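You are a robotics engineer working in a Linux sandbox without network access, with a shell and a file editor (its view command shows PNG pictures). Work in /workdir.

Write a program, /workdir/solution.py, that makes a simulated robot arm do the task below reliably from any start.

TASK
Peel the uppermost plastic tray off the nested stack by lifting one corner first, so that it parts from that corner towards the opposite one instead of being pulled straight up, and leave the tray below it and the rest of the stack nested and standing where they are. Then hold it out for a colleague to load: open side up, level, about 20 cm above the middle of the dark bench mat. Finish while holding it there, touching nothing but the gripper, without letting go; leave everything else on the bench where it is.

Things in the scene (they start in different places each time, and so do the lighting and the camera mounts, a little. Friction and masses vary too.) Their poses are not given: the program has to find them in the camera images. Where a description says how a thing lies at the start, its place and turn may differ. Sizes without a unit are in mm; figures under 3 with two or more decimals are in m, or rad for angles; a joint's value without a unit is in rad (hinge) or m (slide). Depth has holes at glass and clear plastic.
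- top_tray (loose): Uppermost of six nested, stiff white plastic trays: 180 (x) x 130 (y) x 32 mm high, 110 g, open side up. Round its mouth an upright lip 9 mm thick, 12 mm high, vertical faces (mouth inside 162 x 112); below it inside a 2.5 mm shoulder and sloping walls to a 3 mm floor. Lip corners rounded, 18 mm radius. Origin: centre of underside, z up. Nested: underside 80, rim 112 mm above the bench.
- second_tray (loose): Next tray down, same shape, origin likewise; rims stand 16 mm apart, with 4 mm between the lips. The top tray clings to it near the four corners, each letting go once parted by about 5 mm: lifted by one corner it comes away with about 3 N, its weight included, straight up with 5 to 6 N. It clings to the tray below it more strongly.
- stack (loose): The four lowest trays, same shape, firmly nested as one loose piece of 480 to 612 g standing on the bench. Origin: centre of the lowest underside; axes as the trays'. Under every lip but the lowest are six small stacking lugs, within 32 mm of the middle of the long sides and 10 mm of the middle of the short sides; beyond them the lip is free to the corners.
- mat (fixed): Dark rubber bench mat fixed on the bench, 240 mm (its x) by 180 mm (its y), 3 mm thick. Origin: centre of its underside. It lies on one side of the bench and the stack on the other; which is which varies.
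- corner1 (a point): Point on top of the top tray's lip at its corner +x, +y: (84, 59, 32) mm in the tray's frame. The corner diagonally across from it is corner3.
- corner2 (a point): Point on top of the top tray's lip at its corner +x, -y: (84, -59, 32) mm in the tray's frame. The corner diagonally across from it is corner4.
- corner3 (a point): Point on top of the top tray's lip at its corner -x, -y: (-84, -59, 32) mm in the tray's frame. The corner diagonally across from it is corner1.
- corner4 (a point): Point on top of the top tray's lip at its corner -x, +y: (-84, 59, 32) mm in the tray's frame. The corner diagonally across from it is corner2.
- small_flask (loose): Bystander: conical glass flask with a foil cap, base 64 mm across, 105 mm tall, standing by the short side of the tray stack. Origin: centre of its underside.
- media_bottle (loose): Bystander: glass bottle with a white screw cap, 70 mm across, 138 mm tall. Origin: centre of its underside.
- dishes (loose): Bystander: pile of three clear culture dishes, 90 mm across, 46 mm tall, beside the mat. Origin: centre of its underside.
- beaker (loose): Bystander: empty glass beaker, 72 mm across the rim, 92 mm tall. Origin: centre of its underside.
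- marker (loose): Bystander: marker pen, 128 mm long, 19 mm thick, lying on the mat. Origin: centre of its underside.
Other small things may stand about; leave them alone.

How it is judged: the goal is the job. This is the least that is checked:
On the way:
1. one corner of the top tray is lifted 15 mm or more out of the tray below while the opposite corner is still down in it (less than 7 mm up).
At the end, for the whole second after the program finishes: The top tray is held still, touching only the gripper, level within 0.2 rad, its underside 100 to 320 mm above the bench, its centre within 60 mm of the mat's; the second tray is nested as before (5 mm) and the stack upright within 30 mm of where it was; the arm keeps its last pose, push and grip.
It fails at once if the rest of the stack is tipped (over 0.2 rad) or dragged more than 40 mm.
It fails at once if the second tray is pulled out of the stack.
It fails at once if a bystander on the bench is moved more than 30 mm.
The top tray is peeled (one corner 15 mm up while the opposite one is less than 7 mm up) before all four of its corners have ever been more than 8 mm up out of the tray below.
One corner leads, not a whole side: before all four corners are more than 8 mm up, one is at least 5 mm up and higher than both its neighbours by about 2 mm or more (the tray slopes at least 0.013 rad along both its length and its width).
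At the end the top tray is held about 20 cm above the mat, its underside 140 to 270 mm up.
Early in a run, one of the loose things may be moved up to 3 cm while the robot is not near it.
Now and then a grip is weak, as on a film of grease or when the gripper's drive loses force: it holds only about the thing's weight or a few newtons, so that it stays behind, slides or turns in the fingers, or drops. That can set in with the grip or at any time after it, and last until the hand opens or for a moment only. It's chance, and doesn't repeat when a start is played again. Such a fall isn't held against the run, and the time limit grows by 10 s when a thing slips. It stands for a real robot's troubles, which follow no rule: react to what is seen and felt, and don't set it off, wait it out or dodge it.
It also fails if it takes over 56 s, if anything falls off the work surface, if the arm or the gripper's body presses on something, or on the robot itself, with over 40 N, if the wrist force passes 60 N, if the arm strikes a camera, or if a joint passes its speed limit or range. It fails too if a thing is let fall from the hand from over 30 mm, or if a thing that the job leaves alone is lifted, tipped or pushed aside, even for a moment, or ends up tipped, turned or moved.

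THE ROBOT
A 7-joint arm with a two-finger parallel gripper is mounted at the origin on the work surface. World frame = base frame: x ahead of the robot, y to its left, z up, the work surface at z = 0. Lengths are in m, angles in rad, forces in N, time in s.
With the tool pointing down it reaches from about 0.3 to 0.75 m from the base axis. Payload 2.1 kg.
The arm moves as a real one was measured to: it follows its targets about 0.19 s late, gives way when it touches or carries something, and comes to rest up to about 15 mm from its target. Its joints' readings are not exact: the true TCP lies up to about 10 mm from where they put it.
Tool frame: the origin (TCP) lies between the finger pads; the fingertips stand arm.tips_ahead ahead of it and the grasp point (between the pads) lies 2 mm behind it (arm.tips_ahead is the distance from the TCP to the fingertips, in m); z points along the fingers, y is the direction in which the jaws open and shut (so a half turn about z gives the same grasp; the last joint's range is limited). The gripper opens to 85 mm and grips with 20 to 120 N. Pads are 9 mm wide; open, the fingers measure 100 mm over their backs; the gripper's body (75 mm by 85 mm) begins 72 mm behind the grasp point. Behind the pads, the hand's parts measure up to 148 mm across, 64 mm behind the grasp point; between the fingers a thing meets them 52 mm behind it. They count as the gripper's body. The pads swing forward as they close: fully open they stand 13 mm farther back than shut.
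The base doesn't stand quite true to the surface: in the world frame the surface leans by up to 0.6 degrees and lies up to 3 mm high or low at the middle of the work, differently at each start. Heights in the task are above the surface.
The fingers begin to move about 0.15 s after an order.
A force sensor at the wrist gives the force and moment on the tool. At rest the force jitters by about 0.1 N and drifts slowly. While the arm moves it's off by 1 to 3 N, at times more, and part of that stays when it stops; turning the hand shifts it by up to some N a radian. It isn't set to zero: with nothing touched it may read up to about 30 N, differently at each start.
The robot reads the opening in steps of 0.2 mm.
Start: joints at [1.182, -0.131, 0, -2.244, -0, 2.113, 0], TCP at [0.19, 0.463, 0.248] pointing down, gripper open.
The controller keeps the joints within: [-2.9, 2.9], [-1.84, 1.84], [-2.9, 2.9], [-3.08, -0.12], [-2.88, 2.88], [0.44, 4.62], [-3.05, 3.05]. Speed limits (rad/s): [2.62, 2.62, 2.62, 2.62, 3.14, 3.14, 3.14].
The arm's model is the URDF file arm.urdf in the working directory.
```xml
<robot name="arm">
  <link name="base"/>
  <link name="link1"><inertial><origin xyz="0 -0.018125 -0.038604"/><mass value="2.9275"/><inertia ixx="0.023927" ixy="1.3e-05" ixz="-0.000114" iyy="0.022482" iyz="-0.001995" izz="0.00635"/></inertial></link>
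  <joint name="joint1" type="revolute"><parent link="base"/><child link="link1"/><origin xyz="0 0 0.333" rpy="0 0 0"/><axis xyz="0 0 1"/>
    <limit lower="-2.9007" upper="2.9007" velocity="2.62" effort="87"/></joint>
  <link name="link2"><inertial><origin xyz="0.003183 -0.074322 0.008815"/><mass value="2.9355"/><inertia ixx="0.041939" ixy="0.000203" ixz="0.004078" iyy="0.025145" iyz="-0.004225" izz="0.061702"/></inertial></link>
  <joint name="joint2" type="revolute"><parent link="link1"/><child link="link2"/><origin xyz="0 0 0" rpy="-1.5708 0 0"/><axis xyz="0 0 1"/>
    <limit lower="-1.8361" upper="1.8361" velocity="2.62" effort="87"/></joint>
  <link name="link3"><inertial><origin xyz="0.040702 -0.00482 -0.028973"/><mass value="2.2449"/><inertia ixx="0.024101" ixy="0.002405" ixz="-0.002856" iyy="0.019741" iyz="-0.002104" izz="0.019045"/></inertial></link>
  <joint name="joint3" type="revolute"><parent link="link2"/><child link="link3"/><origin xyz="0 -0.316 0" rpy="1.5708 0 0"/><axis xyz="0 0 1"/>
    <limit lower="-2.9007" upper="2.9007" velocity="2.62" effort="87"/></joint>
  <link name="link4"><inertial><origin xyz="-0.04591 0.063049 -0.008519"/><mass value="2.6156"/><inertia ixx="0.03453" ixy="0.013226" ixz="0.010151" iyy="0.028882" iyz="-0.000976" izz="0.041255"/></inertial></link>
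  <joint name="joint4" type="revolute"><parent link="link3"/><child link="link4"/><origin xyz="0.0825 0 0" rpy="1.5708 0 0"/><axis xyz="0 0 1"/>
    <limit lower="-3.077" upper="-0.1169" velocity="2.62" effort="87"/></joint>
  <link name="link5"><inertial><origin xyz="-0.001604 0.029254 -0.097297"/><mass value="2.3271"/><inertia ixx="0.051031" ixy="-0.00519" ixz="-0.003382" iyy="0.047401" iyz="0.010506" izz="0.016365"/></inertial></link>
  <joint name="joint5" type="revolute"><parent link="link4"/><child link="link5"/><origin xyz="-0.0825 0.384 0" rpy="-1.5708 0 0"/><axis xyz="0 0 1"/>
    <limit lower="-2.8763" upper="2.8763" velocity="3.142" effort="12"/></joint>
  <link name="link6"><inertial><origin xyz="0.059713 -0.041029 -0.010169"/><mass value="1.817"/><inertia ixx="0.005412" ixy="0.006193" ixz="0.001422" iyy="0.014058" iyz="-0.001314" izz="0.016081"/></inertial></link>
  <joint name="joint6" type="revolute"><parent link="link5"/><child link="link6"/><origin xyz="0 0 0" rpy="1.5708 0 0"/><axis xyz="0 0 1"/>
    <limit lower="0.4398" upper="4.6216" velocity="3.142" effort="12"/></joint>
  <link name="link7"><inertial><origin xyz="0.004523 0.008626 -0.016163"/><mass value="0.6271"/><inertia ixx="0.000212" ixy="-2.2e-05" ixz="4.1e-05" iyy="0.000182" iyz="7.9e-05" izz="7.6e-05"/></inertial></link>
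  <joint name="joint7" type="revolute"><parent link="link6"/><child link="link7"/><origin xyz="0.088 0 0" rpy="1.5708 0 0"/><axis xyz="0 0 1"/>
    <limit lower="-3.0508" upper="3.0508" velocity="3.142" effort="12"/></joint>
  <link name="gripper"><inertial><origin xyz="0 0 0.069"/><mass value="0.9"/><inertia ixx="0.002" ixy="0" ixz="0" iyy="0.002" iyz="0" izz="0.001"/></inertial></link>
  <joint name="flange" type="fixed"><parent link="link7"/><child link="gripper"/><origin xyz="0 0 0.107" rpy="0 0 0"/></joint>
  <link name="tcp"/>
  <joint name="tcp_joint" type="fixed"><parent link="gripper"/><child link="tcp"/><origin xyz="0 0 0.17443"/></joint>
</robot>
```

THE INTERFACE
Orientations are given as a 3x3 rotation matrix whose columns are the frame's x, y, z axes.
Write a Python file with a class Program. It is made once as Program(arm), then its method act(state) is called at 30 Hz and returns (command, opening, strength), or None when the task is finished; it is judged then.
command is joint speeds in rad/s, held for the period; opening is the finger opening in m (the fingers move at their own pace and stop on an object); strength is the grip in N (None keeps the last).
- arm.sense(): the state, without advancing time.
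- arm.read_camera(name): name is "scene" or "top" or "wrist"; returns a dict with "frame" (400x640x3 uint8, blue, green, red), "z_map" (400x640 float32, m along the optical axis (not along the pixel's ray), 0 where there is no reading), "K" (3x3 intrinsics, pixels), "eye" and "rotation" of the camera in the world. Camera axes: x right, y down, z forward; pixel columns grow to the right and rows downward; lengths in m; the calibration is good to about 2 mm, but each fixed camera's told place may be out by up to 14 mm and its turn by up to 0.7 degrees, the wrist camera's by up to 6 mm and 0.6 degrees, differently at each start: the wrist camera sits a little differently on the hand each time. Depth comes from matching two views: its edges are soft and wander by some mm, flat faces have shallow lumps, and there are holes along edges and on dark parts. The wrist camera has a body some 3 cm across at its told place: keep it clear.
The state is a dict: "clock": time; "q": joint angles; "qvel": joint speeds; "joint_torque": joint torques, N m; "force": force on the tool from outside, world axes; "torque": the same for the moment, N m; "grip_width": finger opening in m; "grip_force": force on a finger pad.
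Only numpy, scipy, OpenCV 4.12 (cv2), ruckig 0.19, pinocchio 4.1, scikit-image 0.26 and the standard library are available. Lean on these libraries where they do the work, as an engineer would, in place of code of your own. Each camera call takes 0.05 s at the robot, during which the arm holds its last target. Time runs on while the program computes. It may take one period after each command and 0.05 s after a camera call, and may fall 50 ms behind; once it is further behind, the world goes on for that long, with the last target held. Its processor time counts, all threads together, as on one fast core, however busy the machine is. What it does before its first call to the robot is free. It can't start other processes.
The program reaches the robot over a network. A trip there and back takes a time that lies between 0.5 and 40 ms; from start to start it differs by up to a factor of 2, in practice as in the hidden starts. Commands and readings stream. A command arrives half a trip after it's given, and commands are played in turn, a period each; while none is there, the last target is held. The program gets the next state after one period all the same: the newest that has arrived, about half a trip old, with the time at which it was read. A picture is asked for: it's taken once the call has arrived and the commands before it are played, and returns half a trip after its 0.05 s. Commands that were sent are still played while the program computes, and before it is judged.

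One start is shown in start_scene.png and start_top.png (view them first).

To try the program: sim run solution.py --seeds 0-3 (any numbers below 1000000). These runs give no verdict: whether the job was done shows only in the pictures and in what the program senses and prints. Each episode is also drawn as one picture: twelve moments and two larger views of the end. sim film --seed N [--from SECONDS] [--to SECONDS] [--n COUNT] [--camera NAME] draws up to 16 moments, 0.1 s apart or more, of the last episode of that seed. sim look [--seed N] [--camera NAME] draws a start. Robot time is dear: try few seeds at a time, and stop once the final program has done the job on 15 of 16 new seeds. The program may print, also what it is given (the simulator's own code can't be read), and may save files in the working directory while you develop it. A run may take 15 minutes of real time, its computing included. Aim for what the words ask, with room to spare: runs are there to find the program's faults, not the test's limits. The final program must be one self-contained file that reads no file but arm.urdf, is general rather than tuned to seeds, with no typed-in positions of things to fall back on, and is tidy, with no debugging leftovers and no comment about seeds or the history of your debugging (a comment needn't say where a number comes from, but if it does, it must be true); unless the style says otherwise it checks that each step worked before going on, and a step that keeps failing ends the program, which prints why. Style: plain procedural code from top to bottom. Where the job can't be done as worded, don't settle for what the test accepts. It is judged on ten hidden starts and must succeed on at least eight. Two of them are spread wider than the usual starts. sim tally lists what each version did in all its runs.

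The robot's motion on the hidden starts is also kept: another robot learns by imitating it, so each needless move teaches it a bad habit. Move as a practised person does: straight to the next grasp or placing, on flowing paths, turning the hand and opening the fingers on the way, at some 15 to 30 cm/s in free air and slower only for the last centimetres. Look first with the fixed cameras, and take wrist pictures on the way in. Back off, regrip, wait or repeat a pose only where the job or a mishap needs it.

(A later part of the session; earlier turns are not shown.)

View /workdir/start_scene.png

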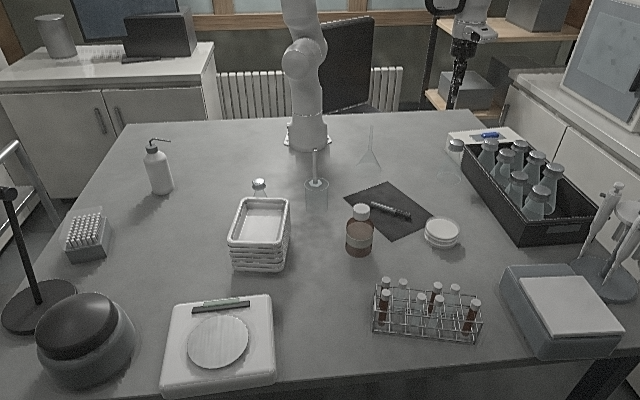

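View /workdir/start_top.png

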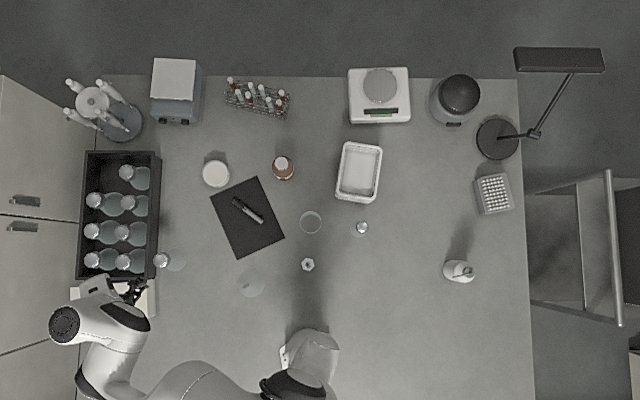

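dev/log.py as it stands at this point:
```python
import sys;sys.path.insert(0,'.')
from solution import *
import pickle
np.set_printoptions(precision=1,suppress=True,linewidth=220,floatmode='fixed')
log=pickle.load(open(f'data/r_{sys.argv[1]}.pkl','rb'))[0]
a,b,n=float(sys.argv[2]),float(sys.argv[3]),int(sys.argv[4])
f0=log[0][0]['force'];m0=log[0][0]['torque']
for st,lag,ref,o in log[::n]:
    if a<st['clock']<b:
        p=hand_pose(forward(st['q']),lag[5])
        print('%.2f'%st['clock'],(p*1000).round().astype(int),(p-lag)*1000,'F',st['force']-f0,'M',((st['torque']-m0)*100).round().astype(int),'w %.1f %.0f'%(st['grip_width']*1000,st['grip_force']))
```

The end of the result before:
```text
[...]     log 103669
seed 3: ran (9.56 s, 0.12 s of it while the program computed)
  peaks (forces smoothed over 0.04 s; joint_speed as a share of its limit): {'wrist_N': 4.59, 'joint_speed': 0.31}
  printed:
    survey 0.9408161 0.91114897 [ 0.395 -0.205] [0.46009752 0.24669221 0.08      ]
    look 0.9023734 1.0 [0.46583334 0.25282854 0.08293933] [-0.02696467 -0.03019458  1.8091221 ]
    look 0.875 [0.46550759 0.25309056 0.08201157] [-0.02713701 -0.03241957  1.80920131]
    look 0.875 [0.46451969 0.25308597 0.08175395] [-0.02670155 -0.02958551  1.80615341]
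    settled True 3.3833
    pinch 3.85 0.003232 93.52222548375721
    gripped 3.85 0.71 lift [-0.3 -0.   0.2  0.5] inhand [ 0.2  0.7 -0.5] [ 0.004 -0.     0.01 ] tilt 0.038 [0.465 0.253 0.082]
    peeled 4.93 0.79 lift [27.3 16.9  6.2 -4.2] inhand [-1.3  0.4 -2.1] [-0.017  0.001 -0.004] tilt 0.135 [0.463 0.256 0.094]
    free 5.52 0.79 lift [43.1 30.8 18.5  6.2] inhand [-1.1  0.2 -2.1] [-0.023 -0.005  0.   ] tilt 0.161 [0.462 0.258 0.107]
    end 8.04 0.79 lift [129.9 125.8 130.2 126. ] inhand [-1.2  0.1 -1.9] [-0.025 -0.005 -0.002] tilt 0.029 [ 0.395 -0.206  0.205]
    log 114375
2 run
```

```bash
cd /workdir; python3 dev/log.py 114375 0 9 3; python3 dev/log.py 103669 5 7.6 1; cat > dev/shots.py <<'E'
import sys,pickle,cv2,numpy as np
rows=[]
for k in sys.argv[1:]:
    S=pickle.load(open(f'data/r_{k}.pkl','rb'))[1]
    W=[c['frame'] for n,t,c in S if n=='wrist']
    rows.append(np.hstack([cv2.resize(w[200:300,250:370],None,fx=4,fy=4,interpolation=cv2.INTER_CUBIC) for w in (W[4],W[5],W[-1])]+[W[-1]]))
cv2.imwrite('pics/a.png',np.vstack(rows))
E
python3 dev/shots.py 103669 114375; ls -t pics | head -3
```

View /workdir/pics/a.png

```text
0.32 [ 190  463  248    0    0 1182] [ 0.0 -0.0  0.0  0.0 -0.0  0.0] F [0.0 0.0 0.0] M [0 0 0] w 85.4 0
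0.42 [ 190  463  248    0    0 1182] [-0.1  0.1 -0.0  0.0 -0.0  0.1] F [ 0.1  0.0 -0.1] M [ 0 -1  0] w 85.4 0
0.52 [ 190  463  248    0    0 1181] [-1.1  0.9 -0.0  0.0  0.0  0.4] F [-0.4 -0.1 -0.3] M [2 3 0] w 74.5 0
0.62 [ 193  461  248   -1    0 1178] [-2.8  3.2 -0.2 -0.4  0.2 -0.1] F [-1.2  0.4  0.5] M [ 7 10  0] w 59.6 0
0.72 [ 203  456  247   -3    1 1171] [-3.1  5.4 -1.5 -2.8  1.3  0.5] F [-1.8  1.9 -0.2] M [11 14  1] w 44.4 0
0.82 [ 222  443  245   -7    3 1160] [-0.1  5.3 -3.2 -6.3  3.2 -0.1] F [-1.1  2.3 -1.3] M [13 12  1] w 32.3 0
0.92 [ 249  422  244   -8    5 1141] [ 6.0  1.3 -4.0 -8.1  5.1 -3.4] F [-0.8  2.3 -0.9] M [12  6  1] w 31.9 0
1.02 [ 281  396  246   -7    6 1119] [12.7 -6.1 -3.1 -6.4  5.7 -8.7] F [ 0.6  1.5 -0.5] M [ 3 -5  1] w 31.9 0
1.12 [ 310  369  248   -2    4 1097] [ 16.2 -12.6  -0.6  -1.6   3.7 -12.6] F [ 1.9 -0.4 -1.4] M [-7 -7  0] w 31.9 0
1.27 [ 346  336  251    3    0 1071] [ 26.3 -25.7   2.1   3.3  -0.2 -21.1] F [ 1.4 -0.7 -0.2] M [ -6 -15   0] w 31.9 0
1.38 [ 358  323  251    3    0 1061] [  7.0 -14.3   2.0   3.0   0.1  -9.2] F [ 0.5 -1.2  0.4] M [-8 -7  0] w 31.9 0
1.48 [ 365  316  251    4   -2 1057] [  0.4 -10.9   2.7   3.9   0.4  -5.4] F [ 0.8 -0.8  0.2] M [-7  0  1] w 31.9 0
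1.57 [ 372  314  248   10   -9 1053] [-2.3 -6.3  4.8  9.4 -3.9 -3.4] F [-0.2 -1.1  1.0] M [-6 -1  0] w 31.9 0
1.68 [ 380  315  241   14  -17 1048] [-1.1 -1.9  6.9 12.8 -8.3 -3.5] F [ 0.8 -0.8  1.6] M [-4 -1  2] w 31.9 0
1.77 [ 385  318  224   14  -22 1048] [ 0.9  1.5  5.5 12.0 -9.1  1.4] F [ 0.9 -0.2  1.7] M [ 0 -3 -1] w 31.9 0
1.88 [ 387  319  200    9  -22 1046] [ 1.2  2.4 -1.2  6.3 -4.9  3.9] F [ 0.9 -0.7 -0.5] M [ 1 -1  0] w 31.9 0
2.02 [ 386  317  162   -1  -18 1038] [ -1.3   0.2 -15.2  -5.1   5.7   2.9] F [-0.8  0.2 -0.9] M [0 3 1] w 31.9 0
2.12 [ 386  316  147   -6  -15 1034] [ -2.7  -1.0 -20.3 -10.2  11.6   1.8] F [-0.2 -0.4 -1.5] M [-1  6  1] w 31.9 0
2.23 [ 387  317  143   -4  -17 1032] [ -2.0  -0.3 -17.6  -8.4  10.7   1.4] F [ 0.1 -0.5 -1.0] M [-2  4  1] w 31.9 0
2.33 [ 388  319  147    2  -24 1032] [ -0.5   1.0 -10.7  -2.9   4.9   2.2] F [ 0.6 -0.1 -0.6] M [0 3 1] w 31.9 0
2.42 [ 390  320  153   11  -34 1031] [ 1.3  2.5 -2.1  5.3 -4.2  2.4] F [ 0.4 -0.5  0.8] M [0 2 0] w 31.9 0
2.52 [ 392  321  158   16  -41 1030] [  2.4   3.3   5.1  10.6 -10.0   1.3] F [-0.1 -0.2  0.6] M [-1  4  0] w 31.9 0
2.62 [ 391  320  157   15  -39 1028] [ 1.8  2.5  8.1  9.3 -8.1 -0.2] F [ 1.0  0.1 -0.1] M [1 2 1] w 31.9 0
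2.73 [ 389  318  152   10  -33 1026] [-0.7  0.1  7.6  3.5 -1.3 -1.2] F [0.6 0.1 0.3] M [-2  4  0] w 31.9 0
2.88 [ 387  316  139    5  -30 1026] [-2.8 -2.1  1.4 -1.7  3.3 -1.0] F [-0.1 -0.5 -0.5] M [0 4 0] w 31.9 0
2.98 [ 387  316  132    3  -29 1025] [-2.8 -2.2 -2.5 -3.2  4.4 -0.7] F [ 0.0 -0.3 -0.6] M [-1  5  1] w 31.9 0
3.08 [ 388  317  127    4  -31 1024] [-1.6 -1.4 -3.5 -2.1  2.6 -1.0] F [-0.5 -0.1 -0.7] M [0 3 0] w 31.9 0
3.18 [ 389  318  124    6  -33 1023] [-0.4 -0.7 -2.5 -0.6  0.4 -1.3] F [ 0.2 -0.2 -0.3] M [1 3 0] w 31.9 0
3.28 [ 390  318  122    6  -35 1021] [ 0.3 -0.4 -1.1  0.2 -0.8 -1.5] F [ 0.4 -0.3 -0.2] M [ 0  4 -1] w 31.9 0
3.38 [ 390  318  120    6  -34 1020] [ 0.4 -0.5 -0.6 -0.1 -0.0 -1.4] F [-0.1 -0.4 -0.1] M [0 5 0] w 31.9 0
3.48 [ 389  318  119    5  -33 1020] [ 0.2 -0.7 -0.5 -0.9  1.0 -0.9] F [ 0.3 -0.2 -0.2] M [-1  4  1] w 31.9 0
3.58 [ 389  318  119    5  -33 1020] [ 0.3 -0.7 -0.2 -0.9  1.1 -0.7] F [-0.0 -0.2 -0.2] M [0 4 0] w 26.1 0
3.68 [ 390  318  119    5  -34 1020] [ 0.4 -0.6  0.0 -0.4  0.6 -0.6] F [ 0.3 -0.3  0.0] M [0 5 0] w 11.1 0
3.78 [ 390  319  119    6  -34 1018] [ 0.3 -0.4  0.2 -0.3  0.3 -2.6] F [-1.6 -1.4  4.4] M [-31  55  -8] w 3.2 94
3.93 [ 390  319  119    6  -34 1017] [ 0.3 -0.4  0.2 -0.3  0.3 -3.5] F [-1.5 -1.2  4.1] M [-31  53  -9] w 3.2 94
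4.03 [ 390  319  119    6  -34 1017] [ 0.3 -0.4  0.2 -0.6 -0.0 -3.5] F [-1.5 -1.4  4.1] M [-30  54  -9] w 3.2 94
4.13 [ 390  319  119    6  -34 1017] [ 0.2 -0.2 -0.7 -3.6 -3.6 -3.6] F [-1.3 -0.8  2.0] M [-16  51 -11] w 3.2 93
4.23 [ 389  318  120    7  -30 1021] [-0.1 -0.3 -2.7 -9.9 -8.3 -0.3] F [-0.4  0.2 -1.1] M [  2  17 -10] w 3.2 93
4.33 [ 389  318  121   15  -16 1024] [ -0.4  -0.6  -4.5 -11.2  -5.0   2.2] F [-1.2 -0.2 -1.9] M [ 5 20 -9] w 3.2 93
4.43 [ 390  317  124   30    4 1024] [-0.1 -0.8 -4.3 -7.1  2.3  2.8] F [-1.3  0.2 -1.1] M [ 0 30 -8] w 3.2 93
4.53 [ 391  316  130   46   22 1024] [ 0.4 -1.5 -2.2 -2.6  8.1  2.6] F [-1.6  0.4 -1.4] M [-2 43 -6] w 3.2 93
4.63 [ 392  315  136   63   36 1024] [ 1.2 -1.6  0.6  1.9  8.1  1.5] F [-1.1 -0.4 -1.6] M [-17  27 -10] w 3.2 94
4.73 [ 393  315  141   76   46 1023] [ 1.1 -1.6  2.2  3.6  5.6  0.2] F [-0.4 -0.4 -1.6] M [-12  24  -8] w 3.2 94
4.83 [ 392  315  145   88   57 1023] [ 0.6 -1.2  2.5  3.7  2.6  0.9] F [-0.3  0.1 -1.8] M [-18   0  -2] w 3.2 95
4.93 [ 393  315  148   99   66 1026] [ 0.6 -0.4  2.5  4.7  0.2  3.7] F [ 0.0 -0.3 -1.5] M [-15  -2  -2] w 3.0 93
5.08 [ 393  315  150  108   74 1027] [ 1.1 -0.1  2.4  5.0 -0.3  4.0] F [ 0.1 -0.6 -1.0] M [-17   0  -2] w 3.0 93
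5.18 [ 393  315  150  108   75 1027] [ 0.9 -0.1  1.3  3.2 -1.2  3.8] F [ 0.1 -0.3 -1.4] M [-19  -8  -2] w 3.0 93
5.28 [ 393  315  151  107   78 1027] [ 0.4 -0.1 -1.2  1.5  0.3  4.2] F [ 0.3 -0.4 -2.2] M [-17  -9  -1] w 3.0 93
5.38 [ 392  315  153  106   82 1028] [-0.0  0.3 -3.3  0.3  4.0  5.0] F [ 0.7 -0.3 -2.0] M [-12  -6   0] w 3.0 93
5.48 [ 392  316  160  107   85 1026] [-0.2  1.3 -2.9  1.4  6.7  3.4] F [ 0.1 -0.1 -2.0] M [-11  -7   1] w 3.0 93
5.64 [ 392  318  175  113   84 1023] [-0.2  3.3  2.3  7.6  5.8 -0.3] F [ 0.4 -0.4 -0.9] M [-11  -7  -1] w 3.0 93
5.74 [ 392  319  184  117   81 1021] [-0.5  3.7  5.3 12.5  4.2 -1.6] F [ 0.1  0.5 -0.8] M [-8 -6 -1] w 3.0 93
5.84 [ 392  317  190  110   75 1021] [-0.4  1.3  3.9 11.8  5.3 -1.7] F [-0.1 -0.7 -1.8] M [-10  -4   0] w 3.0 93
5.94 [ 392  314  198   88   61 1020] [ 0.8 -2.3 -0.5  3.4  5.8 -2.1] F [ 0.8 -0.1 -2.4] M [-14  -6  -1] w 3.0 93
6.04 [ 393  313  211   62   39 1020] [ 1.4 -3.1 -2.5 -5.5  3.5 -2.0] F [ 0.1 -1.5 -1.8] M [-10  -3   1] w 3.0 93
6.14 [ 391  317  229   43   13 1017] [ 0.1  0.7  1.3 -9.1 -3.7  0.0] F [-0.0 -0.6 -1.6] M [4 4 1] w 3.0 93
6.24 [ 389  318  247   38   -5 1001] [ -2.4   6.2   8.9  -4.5 -11.1   2.8] F [-1.2  2.0  0.2] M [18  8  2] w 3.0 93
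6.34 [389 312 259  39 -11 965] [ -3.9   9.0  14.4   2.0 -12.4   2.3] F [-1.2  2.0 -0.1] M [22 18  2] w 3.0 93
6.44 [392 294 261  38 -10 913] [-0.9  6.9 13.5  3.7 -9.9 -3.2] F [-0.0  1.7 -0.5] M [27  6  2] w 3.0 93
6.54 [397 265 254  29   1 853] [  2.7  -1.5   5.3  -2.9   2.0 -11.8] F [-0.2  0.9 -1.6] M [14  1  2] w 3.0 93
6.64 [399 230 244  19  18 788] [  3.7 -11.4  -4.5 -10.4  18.8 -23.2] F [ 1.3  0.9 -1.5] M [ 2 -3  0] w 3.0 93
6.74 [398 199 239  16  27 728] [  2.2 -16.6  -9.9 -12.0  28.2 -28.6] F [ 1.5 -0.3 -2.5] M [-2 -3  0] w 3.0 93
6.84 [397 174 240  18  23 678] [  0.0 -14.9  -8.9  -7.7  23.8 -22.8] F [ 0.4 -0.3 -3.5] M [2 1 1] w 3.0 93
6.94 [396 153 246  23   8 635] [ -1.7  -9.3  -3.6  -0.9   9.3 -11.2] F [ 0.2  0.6 -1.4] M [11  3  1] w 3.0 93
7.04 [396 130 250  25  -6 587] [-2.7 -4.9  0.7  3.4 -5.0 -3.8] F [ 0.3 -0.5 -1.0] M [14  5  2] w 3.0 93
7.14 [396 104 251  23 -13 529] [ -3.2  -4.6   1.7   3.1 -12.5  -6.9] F [ 1.3  0.5 -2.6] M [15  5  1] w 3.0 93
7.24 [397  74 249  18 -13 462] [ -3.6  -7.2  -0.0   0.1 -12.2 -18.8] F [ 1.0  0.2 -1.9] M [11  3  1] w 3.0 93
7.34 [397  44 247  14  -8 398] [ -4.0 -10.0  -2.4  -2.0  -7.0 -27.4] F [-0.1 -1.1 -1.0] M [8 3 2] w 3.0 93
7.44 [398  16 246  12  -4 342] [ -4.1 -11.0  -3.2  -1.6  -3.8 -28.2] F [ 0.5 -0.5 -1.2] M [9 0 2] w 3.0 93
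7.54 [398 -10 246  11  -6 290] [ -4.5 -10.0  -2.9  -0.6  -5.2 -24.5] F [ 1.0 -0.7 -2.0] M [11  1  3] w 3.0 93
7.64 [399 -35 248   9  -9 239] [ -4.5  -8.3  -1.5  -0.9  -8.6 -20.4] F [-0.2 -0.4 -1.2] M [13  0  1] w 3.0 93
7.74 [401 -60 250   6 -12 185] [ -3.7  -7.9   0.5  -2.4 -11.9 -19.9] F [-0.1 -1.0 -1.0] M [10 -1  2] w 3.0 93
7.84 [403 -83 251   3 -13 132] [ -2.8  -9.4   1.8  -2.9 -12.5 -18.4] F [-0.7 -2.4 -0.7] M [ 4 -2  3] w 3.0 93
7.94 [ 405 -100  251    3  -10   84] [ -1.9 -11.0   1.4  -1.5  -9.6 -18.7] F [-0.5 -1.3 -0.6] M [-2 -1  1] w 3.0 93
8.04 [ 407 -109  249    3   -4   51] [ -0.6 -10.3  -0.4   0.2  -3.8 -20.3] F [-0.1 -1.8 -1.2] M [-3 -1  2] w 3.0 93
5.03 [ 584 -227  123   -9  -14 -258] [ 0.9 -0.8 -1.7 -2.5  0.3 -1.0] F [-0.8  0.0 -0.4] M [ 10 -18   4] w 31.9 0
5.07 [ 584 -227  123   -9  -15 -259] [ 1.0 -0.9 -1.3 -2.4 -0.3 -1.4] F [-0.6 -0.3 -0.1] M [  9 -18   3] w 31.9 0
5.10 [ 584 -227  122   -9  -15 -259] [ 1.0 -0.8 -1.0 -2.2 -0.5 -1.7] F [-0.0 -0.4 -0.3] M [  9 -17   2] w 31.9 0
5.13 [ 584 -227  122   -8  -15 -259] [ 0.9 -0.7 -0.8 -1.8 -0.3 -1.9] F [-0.5 -0.3 -0.1] M [ 10 -18   4] w 31.9 0
5.17 [ 583 -226  122   -8  -15 -259] [ 0.7 -0.6 -0.6 -1.4  0.1 -2.0] F [-0.5 -0.3 -0.2] M [ 10 -17   3] w 31.9 0
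5.20 [ 583 -226  121   -8  -14 -260] [ 0.6 -0.4 -0.4 -1.1  0.5 -2.1] F [-0.4  0.1 -0.1] M [  9 -16   3] w 31.9 0
5.23 [ 583 -226  121   -7  -14 -260] [ 0.4 -0.4 -0.3 -0.9  0.9 -2.1] F [-0.3 -0.0  0.1] M [ 10 -17   3] w 31.9 0
5.27 [ 583 -226  121   -7  -14 -260] [ 0.4 -0.3 -0.1 -0.7  1.1 -2.2] F [-0.2 -0.2  0.2] M [ 10 -16   3] w 31.9 0
5.30 [ 583 -226  121   -7  -14 -260] [ 0.3 -0.3 -0.0 -0.6  1.2 -2.2] F [-0.4 -0.0 -0.0] M [ 10 -16   3] w 31.9 0
5.33 [ 583 -226  121   -7  -14 -260] [ 0.2 -0.2  0.0 -0.5  1.3 -2.2] F [-0.3 -0.1  0.1] M [ 10 -17   3] w 31.5 0
5.37 [ 583 -226  121   -7  -14 -260] [ 0.2 -0.2  0.1 -0.5  1.4 -2.2] F [-0.5 -0.0  0.0] M [ 10 -18   3] w 27.3 0
5.40 [ 583 -226  121   -7  -14 -260] [ 0.2 -0.2  0.1 -0.5  1.4 -2.3] F [-0.5 -0.1  0.2] M [  9 -18   3] w 22.4 0
5.43 [ 583 -226  121   -7  -14 -260] [ 0.2 -0.2  0.2 -0.5  1.3 -2.3] F [-0.4  0.1  0.4] M [ 10 -17   4] w 17.4 0
5.47 [ 583 -226  121   -7  -14 -260] [ 0.2 -0.2  0.2 -0.5  1.2 -2.3] F [-0.4 -0.1  0.4] M [ 10 -17   2] w 12.3 0
5.50 [ 583 -226  121   -7  -14 -261] [ 0.2 -0.2  0.2 -0.0  1.0 -3.0] F [-1.0  0.9  2.9] M [ 43  -5 -13] w 7.7 26
5.53 [ 583 -226  121   -6  -14 -261] [ 0.3 -0.1  0.3  0.6  0.6 -3.7] F [-2.2  0.5  5.1] M [ 32  28 -13] w 3.6 82
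5.57 [ 583 -226  121   -6  -15 -262] [ 0.4 -0.1  0.4  0.8  0.3 -3.9] F [-1.1  0.2  3.1] M [25  5 -8] w 3.2 92
5.60 [ 583 -226  121   -6  -15 -262] [ 0.4 -0.1  0.4  0.8  0.3 -4.0] F [-1.4  0.1  2.5] M [20 11 -9] w 3.2 92
5.63 [ 583 -226  121   -6  -15 -262] [ 0.4 -0.1  0.4  0.8  0.3 -4.0] F [-1.6  0.1  2.9] M [19 12 -8] w 3.2 92
5.67 [ 583 -226  121   -6  -15 -262] [ 0.4 -0.1  0.4  0.8  0.3 -4.0] F [-1.4 -0.0  2.9] M [22 11 -7] w 3.2 92
5.77 [ 583 -226  121   -6  -15 -262] [ 0.4 -0.1  0.4  0.8  0.3 -4.0] F [-1.4  0.0  3.0] M [22 11 -7] w 3.2 92
5.80 [ 583 -226  121   -6  -15 -262] [ 0.4 -0.1  0.4  0.8  0.3 -4.0] F [-1.4  0.0  3.0] M [20 11 -7] w 3.2 92
5.83 [ 583 -226  121   -6  -15 -262] [ 0.4 -0.1  0.4  0.7  0.4 -4.0] F [-1.4  0.1  3.1] M [21 10 -7] w 3.2 92
5.87 [ 583 -226  121   -6  -15 -262] [ 0.4 -0.0  0.3  0.5  0.6 -4.1] F [-1.6 -0.2  2.9] M [10 16 -6] w 3.2 92
5.90 [ 583 -226  121   -5  -15 -262] [ 0.5  0.0  0.1  0.3  0.9 -4.5] F [-1.7 -0.4  2.9] M [ 0 20 -8] w 3.2 92
5.93 [ 583 -226  121   -4  -15 -262] [ 0.5  0.1 -0.1  0.3  1.3 -4.6] F [-1.7 -0.7  2.2] M [-10  20  -7] w 3.2 92
5.97 [ 583 -226  121   -2  -16 -262] [ 0.6  0.1 -0.6  0.5  1.4 -4.3] F [-1.8 -0.5  1.5] M [-13  21  -7] w 3.2 92
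6.00 [ 583 -226  121    2  -18 -261] [ 0.6  0.2 -1.1  1.2  1.5 -3.8] F [-1.6 -0.4  0.8] M [-11  24  -8] w 3.2 92
6.03 [ 583 -226  121    6  -20 -261] [ 0.7  0.2 -1.8  2.3  1.3 -3.3] F [-1.8  0.3  0.9] M [-5 23 -8] w 3.2 92
6.07 [ 583 -226  121   11  -22 -260] [ 0.8  0.2 -2.5  3.6  0.7 -2.7] F [-1.7  0.2  0.1] M [-3 22 -9] w 3.2 92
6.10 [ 583 -227  122   17  -25 -260] [ 0.9  0.2 -3.2  4.9  0.1 -2.1] F [-1.4  0.5 -0.3] M [ 2 19 -9] w 3.2 92
6.13 [ 583 -227  122   22  -27 -259] [ 1.0  0.2 -3.8  6.2 -0.6 -1.6] F [-1.2  0.5 -0.2] M [ 3 17 -8] w 3.2 92
6.17 [ 583 -227  122   28  -30 -259] [ 1.0  0.2 -4.3  7.3 -1.2 -1.2] F [-1.0  0.6 -0.0] M [ 5 15 -9] w 3.2 92
6.20 [ 583 -227  123   34  -33 -258] [ 1.0  0.2 -4.5  8.2 -1.7 -0.8] F [-0.5  0.9 -0.5] M [  6  12 -11] w 3.2 92
6.23 [ 583 -227  124   40  -36 -258] [ 0.9  0.2 -4.4  8.8 -2.2 -0.6] F [-0.8  0.3 -0.6] M [ 5 10 -9] w 3.2 92
6.27 [ 582 -227  126   46  -38 -258] [ 0.8  0.2 -4.1  9.2 -2.6 -0.4] F [-0.5 -0.5 -0.5] M [  6   8 -10] w 3.2 92
6.30 [ 582 -228  127   51  -41 -257] [ 0.7  0.2 -3.6  9.4 -2.8 -0.1] F [-0.3  0.1 -0.8] M [ 4 11 -8] w 3.2 92
6.33 [ 582 -228  129   57  -43 -257] [ 0.3  0.3 -3.0  9.8 -2.3  0.2] F [-1.1  0.9 -0.8] M [20 22 -3] w 3.2 92
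6.37 [ 581 -228  131   62  -45 -256] [-0.0  0.4 -2.2  9.7 -2.2  0.6] F [-0.9  1.0 -0.7] M [ 4  9 -4] w 3.2 92
6.40 [ 581 -228  133   67  -48 -256] [-0.2  0.3 -1.2  9.1 -2.7  0.9] F [-1.3 -0.3 -1.0] M [ 3  6 -6] w 3.2 92
6.43 [ 581 -228  135   72  -51 -256] [-0.4  0.2 -0.2  8.5 -3.1  1.1] F [-0.6  0.0 -1.0] M [ 7  4 -5] w 3.2 92
6.47 [ 580 -229  137   77  -53 -256] [-0.6  0.1  0.6  8.0 -3.6  1.1] F [-0.6  0.5 -0.7] M [ 8  3 -6] w 3.2 92
6.50 [ 580 -229  139   82  -56 -256] [-0.8  0.2  1.4  7.9 -3.9  0.9] F [-1.0 -0.2 -1.2] M [16  2 -5] w 3.2 92
6.53 [ 580 -229  141   87  -59 -256] [-1.0  0.3  1.9  7.8 -4.2  0.8] F [ 0.2 -0.1 -1.2] M [22 -1 -5] w 3.2 92
6.57 [ 580 -229  143   93  -61 -256] [-1.1  0.5  2.3  7.9 -4.4  0.6] F [-0.3  0.4 -1.2] M [20  1 -4] w 3.2 92
6.60 [ 579 -229  144   98  -64 -256] [-1.2  0.7  2.5  7.6 -4.6  0.7] F [-1.0 -0.4 -1.2] M [14 -2 -3] w 3.2 92
6.63 [ 579 -229  145  103  -66 -256] [-1.3  0.8  2.6  7.2 -4.9  1.0] F [-1.1 -0.1 -1.1] M [12 -3 -3] w 3.2 92
6.67 [ 579 -229  146  108  -69 -255] [-1.4  1.0  2.5  6.9 -5.0  1.3] F [-1.1 -0.1 -1.4] M [10 -2 -2] w 3.2 92
6.70 [ 579 -229  147  113  -71 -255] [-1.4  1.0  2.4  6.7 -5.0  1.6] F [-0.3  0.4 -1.3] M [ 8 -2  0] w 3.2 92
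6.73 [ 579 -229  148  118  -74 -255] [-1.4  1.1  2.2  6.8 -5.0  1.9] F [-0.1  0.3 -1.2] M [ 8  0 -2] w 3.2 92
6.77 [ 579 -229  149  122  -76 -255] [-1.4  1.0  2.0  7.0 -5.2  2.0] F [ 0.1  0.6 -1.0] M [12 -2 -2] w 3.2 92
6.86 [ 578 -230  150  130  -80 -255] [-1.9  0.3  2.3 11.5 -7.4  1.6] F [-0.5  0.5 -0.6] M [18  0 -3] w 3.2 92
6.89 [ 578 -230  150  132  -80 -255] [-1.9  0.4  1.0  6.9 -4.8  1.3] F [-0.4  0.4 -0.4] M [16  1 -3] w 3.2 92
6.92 [ 578 -231  150  132  -81 -255] [-2.0  0.3  0.7  6.5 -4.4  1.1] F [-0.5  0.6 -0.6] M [15  2 -2] w 3.2 92
6.96 [ 578 -231  150  133  -81 -255] [-2.0  0.2  0.5  6.0 -3.9  1.0] F [-0.5  0.6 -1.0] M [16  1 -2] w 3.2 92
6.99 [ 578 -231  150  133  -81 -255] [-2.0  0.3  0.1  5.3 -3.5  1.0] F [-0.7  0.3 -0.8] M [10  3 -3] w 3.2 92
7.03 [ 578 -231  150  133  -81 -255] [-2.0  0.3 -0.3  4.8 -3.1  1.0] F [-0.6  0.6 -1.2] M [ 5  2 -1] w 3.2 92
7.06 [ 578 -231  150  133  -81 -255] [-1.9  0.4 -0.9  4.5 -2.8  1.1] F [-0.6  0.4 -1.3] M [ 6  1 -1] w 3.2 92
7.09 [ 578 -230  150  133  -80 -255] [-1.8  0.4 -1.6  4.6 -2.4  1.3] F [-0.8  0.4 -1.5] M [ 8  3 -3] w 3.2 92
7.12 [ 578 -230  151  134  -80 -255] [-1.6  0.5 -2.2  4.9 -1.9  1.7] F [-0.5  0.4 -1.5] M [ 9  4 -3] w 3.2 92
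7.16 [ 578 -230  152  135  -79 -254] [-1.3  0.6 -2.8  5.4 -1.3  2.1] F [-0.7  0.4 -1.4] M [11  4 -2] w 3.2 92
7.19 [ 579 -230  153  135  -79 -254] [-0.9  0.6 -3.1  6.1 -0.9  2.6] F [-0.5  0.4 -1.7] M [11  4 -3] w 3.2 92
7.22 [ 579 -230  155  136  -79 -254] [-0.4  0.7 -3.3  6.9 -0.6  2.6] F [-0.9  0.5 -1.8] M [11  3 -3] w 3.2 92
7.26 [ 580 -230  157  137  -79 -254] [ 0.1  0.7 -3.2  7.5 -0.7  2.6] F [-0.6 -0.4 -1.5] M [-5 -8  4] w 3.2 93
7.29 [ 581 -230  159  137  -80 -254] [ 1.0  0.6 -2.7  7.7 -1.7  2.9] F [-0.6 -0.5 -1.1] M [-6 -9  4] w 3.2 93
7.33 [ 581 -230  162  137  -81 -254] [ 1.8  0.5 -1.9  7.8 -3.0  2.8] F [-0.8 -0.2 -1.6] M [ -6 -11   2] w 3.2 93
7.36 [ 582 -230  165  137  -83 -254] [ 2.5  0.5 -0.9  8.0 -4.3  2.5] F [-0.5  0.2 -1.1] M [ -6 -11   4] w 3.2 93
7.46 [ 584 -230  176  138  -86 -255] [ 4.0  0.8  7.2  8.6 -8.1  1.1] F [ 0.1 -0.4 -0.9] M [ -5 -11   2] w 3.2 93
7.49 [ 584 -230  179  138  -87 -256] [ 4.2  0.9  4.3  8.6 -9.2  0.7] F [ 0.1 -0.1 -0.5] M [ -4 -11   3] w 3.2 93
7.53 [ 584 -230  182  138  -89 -256] [  4.2   1.1   5.6   8.4 -10.4   0.3] F [ 0.4  0.0 -0.0] M [ -5 -12   3] w 3.2 93
7.56 [ 584 -230  185  137  -89 -256] [  4.1   1.1   6.5   8.1 -11.2   0.1] F [ 0.2 -0.2 -0.3] M [ -4 -11   3] w 3.2 93
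7.59 [ 583 -230  187  136  -89 -256] [  3.6   1.1   6.8   8.0 -11.4   0.0] F [ 0.0 -0.3 -0.1] M [ -3 -12   3] w 3.2 93
a.png
film_16_3.png
film_16_2.png
```

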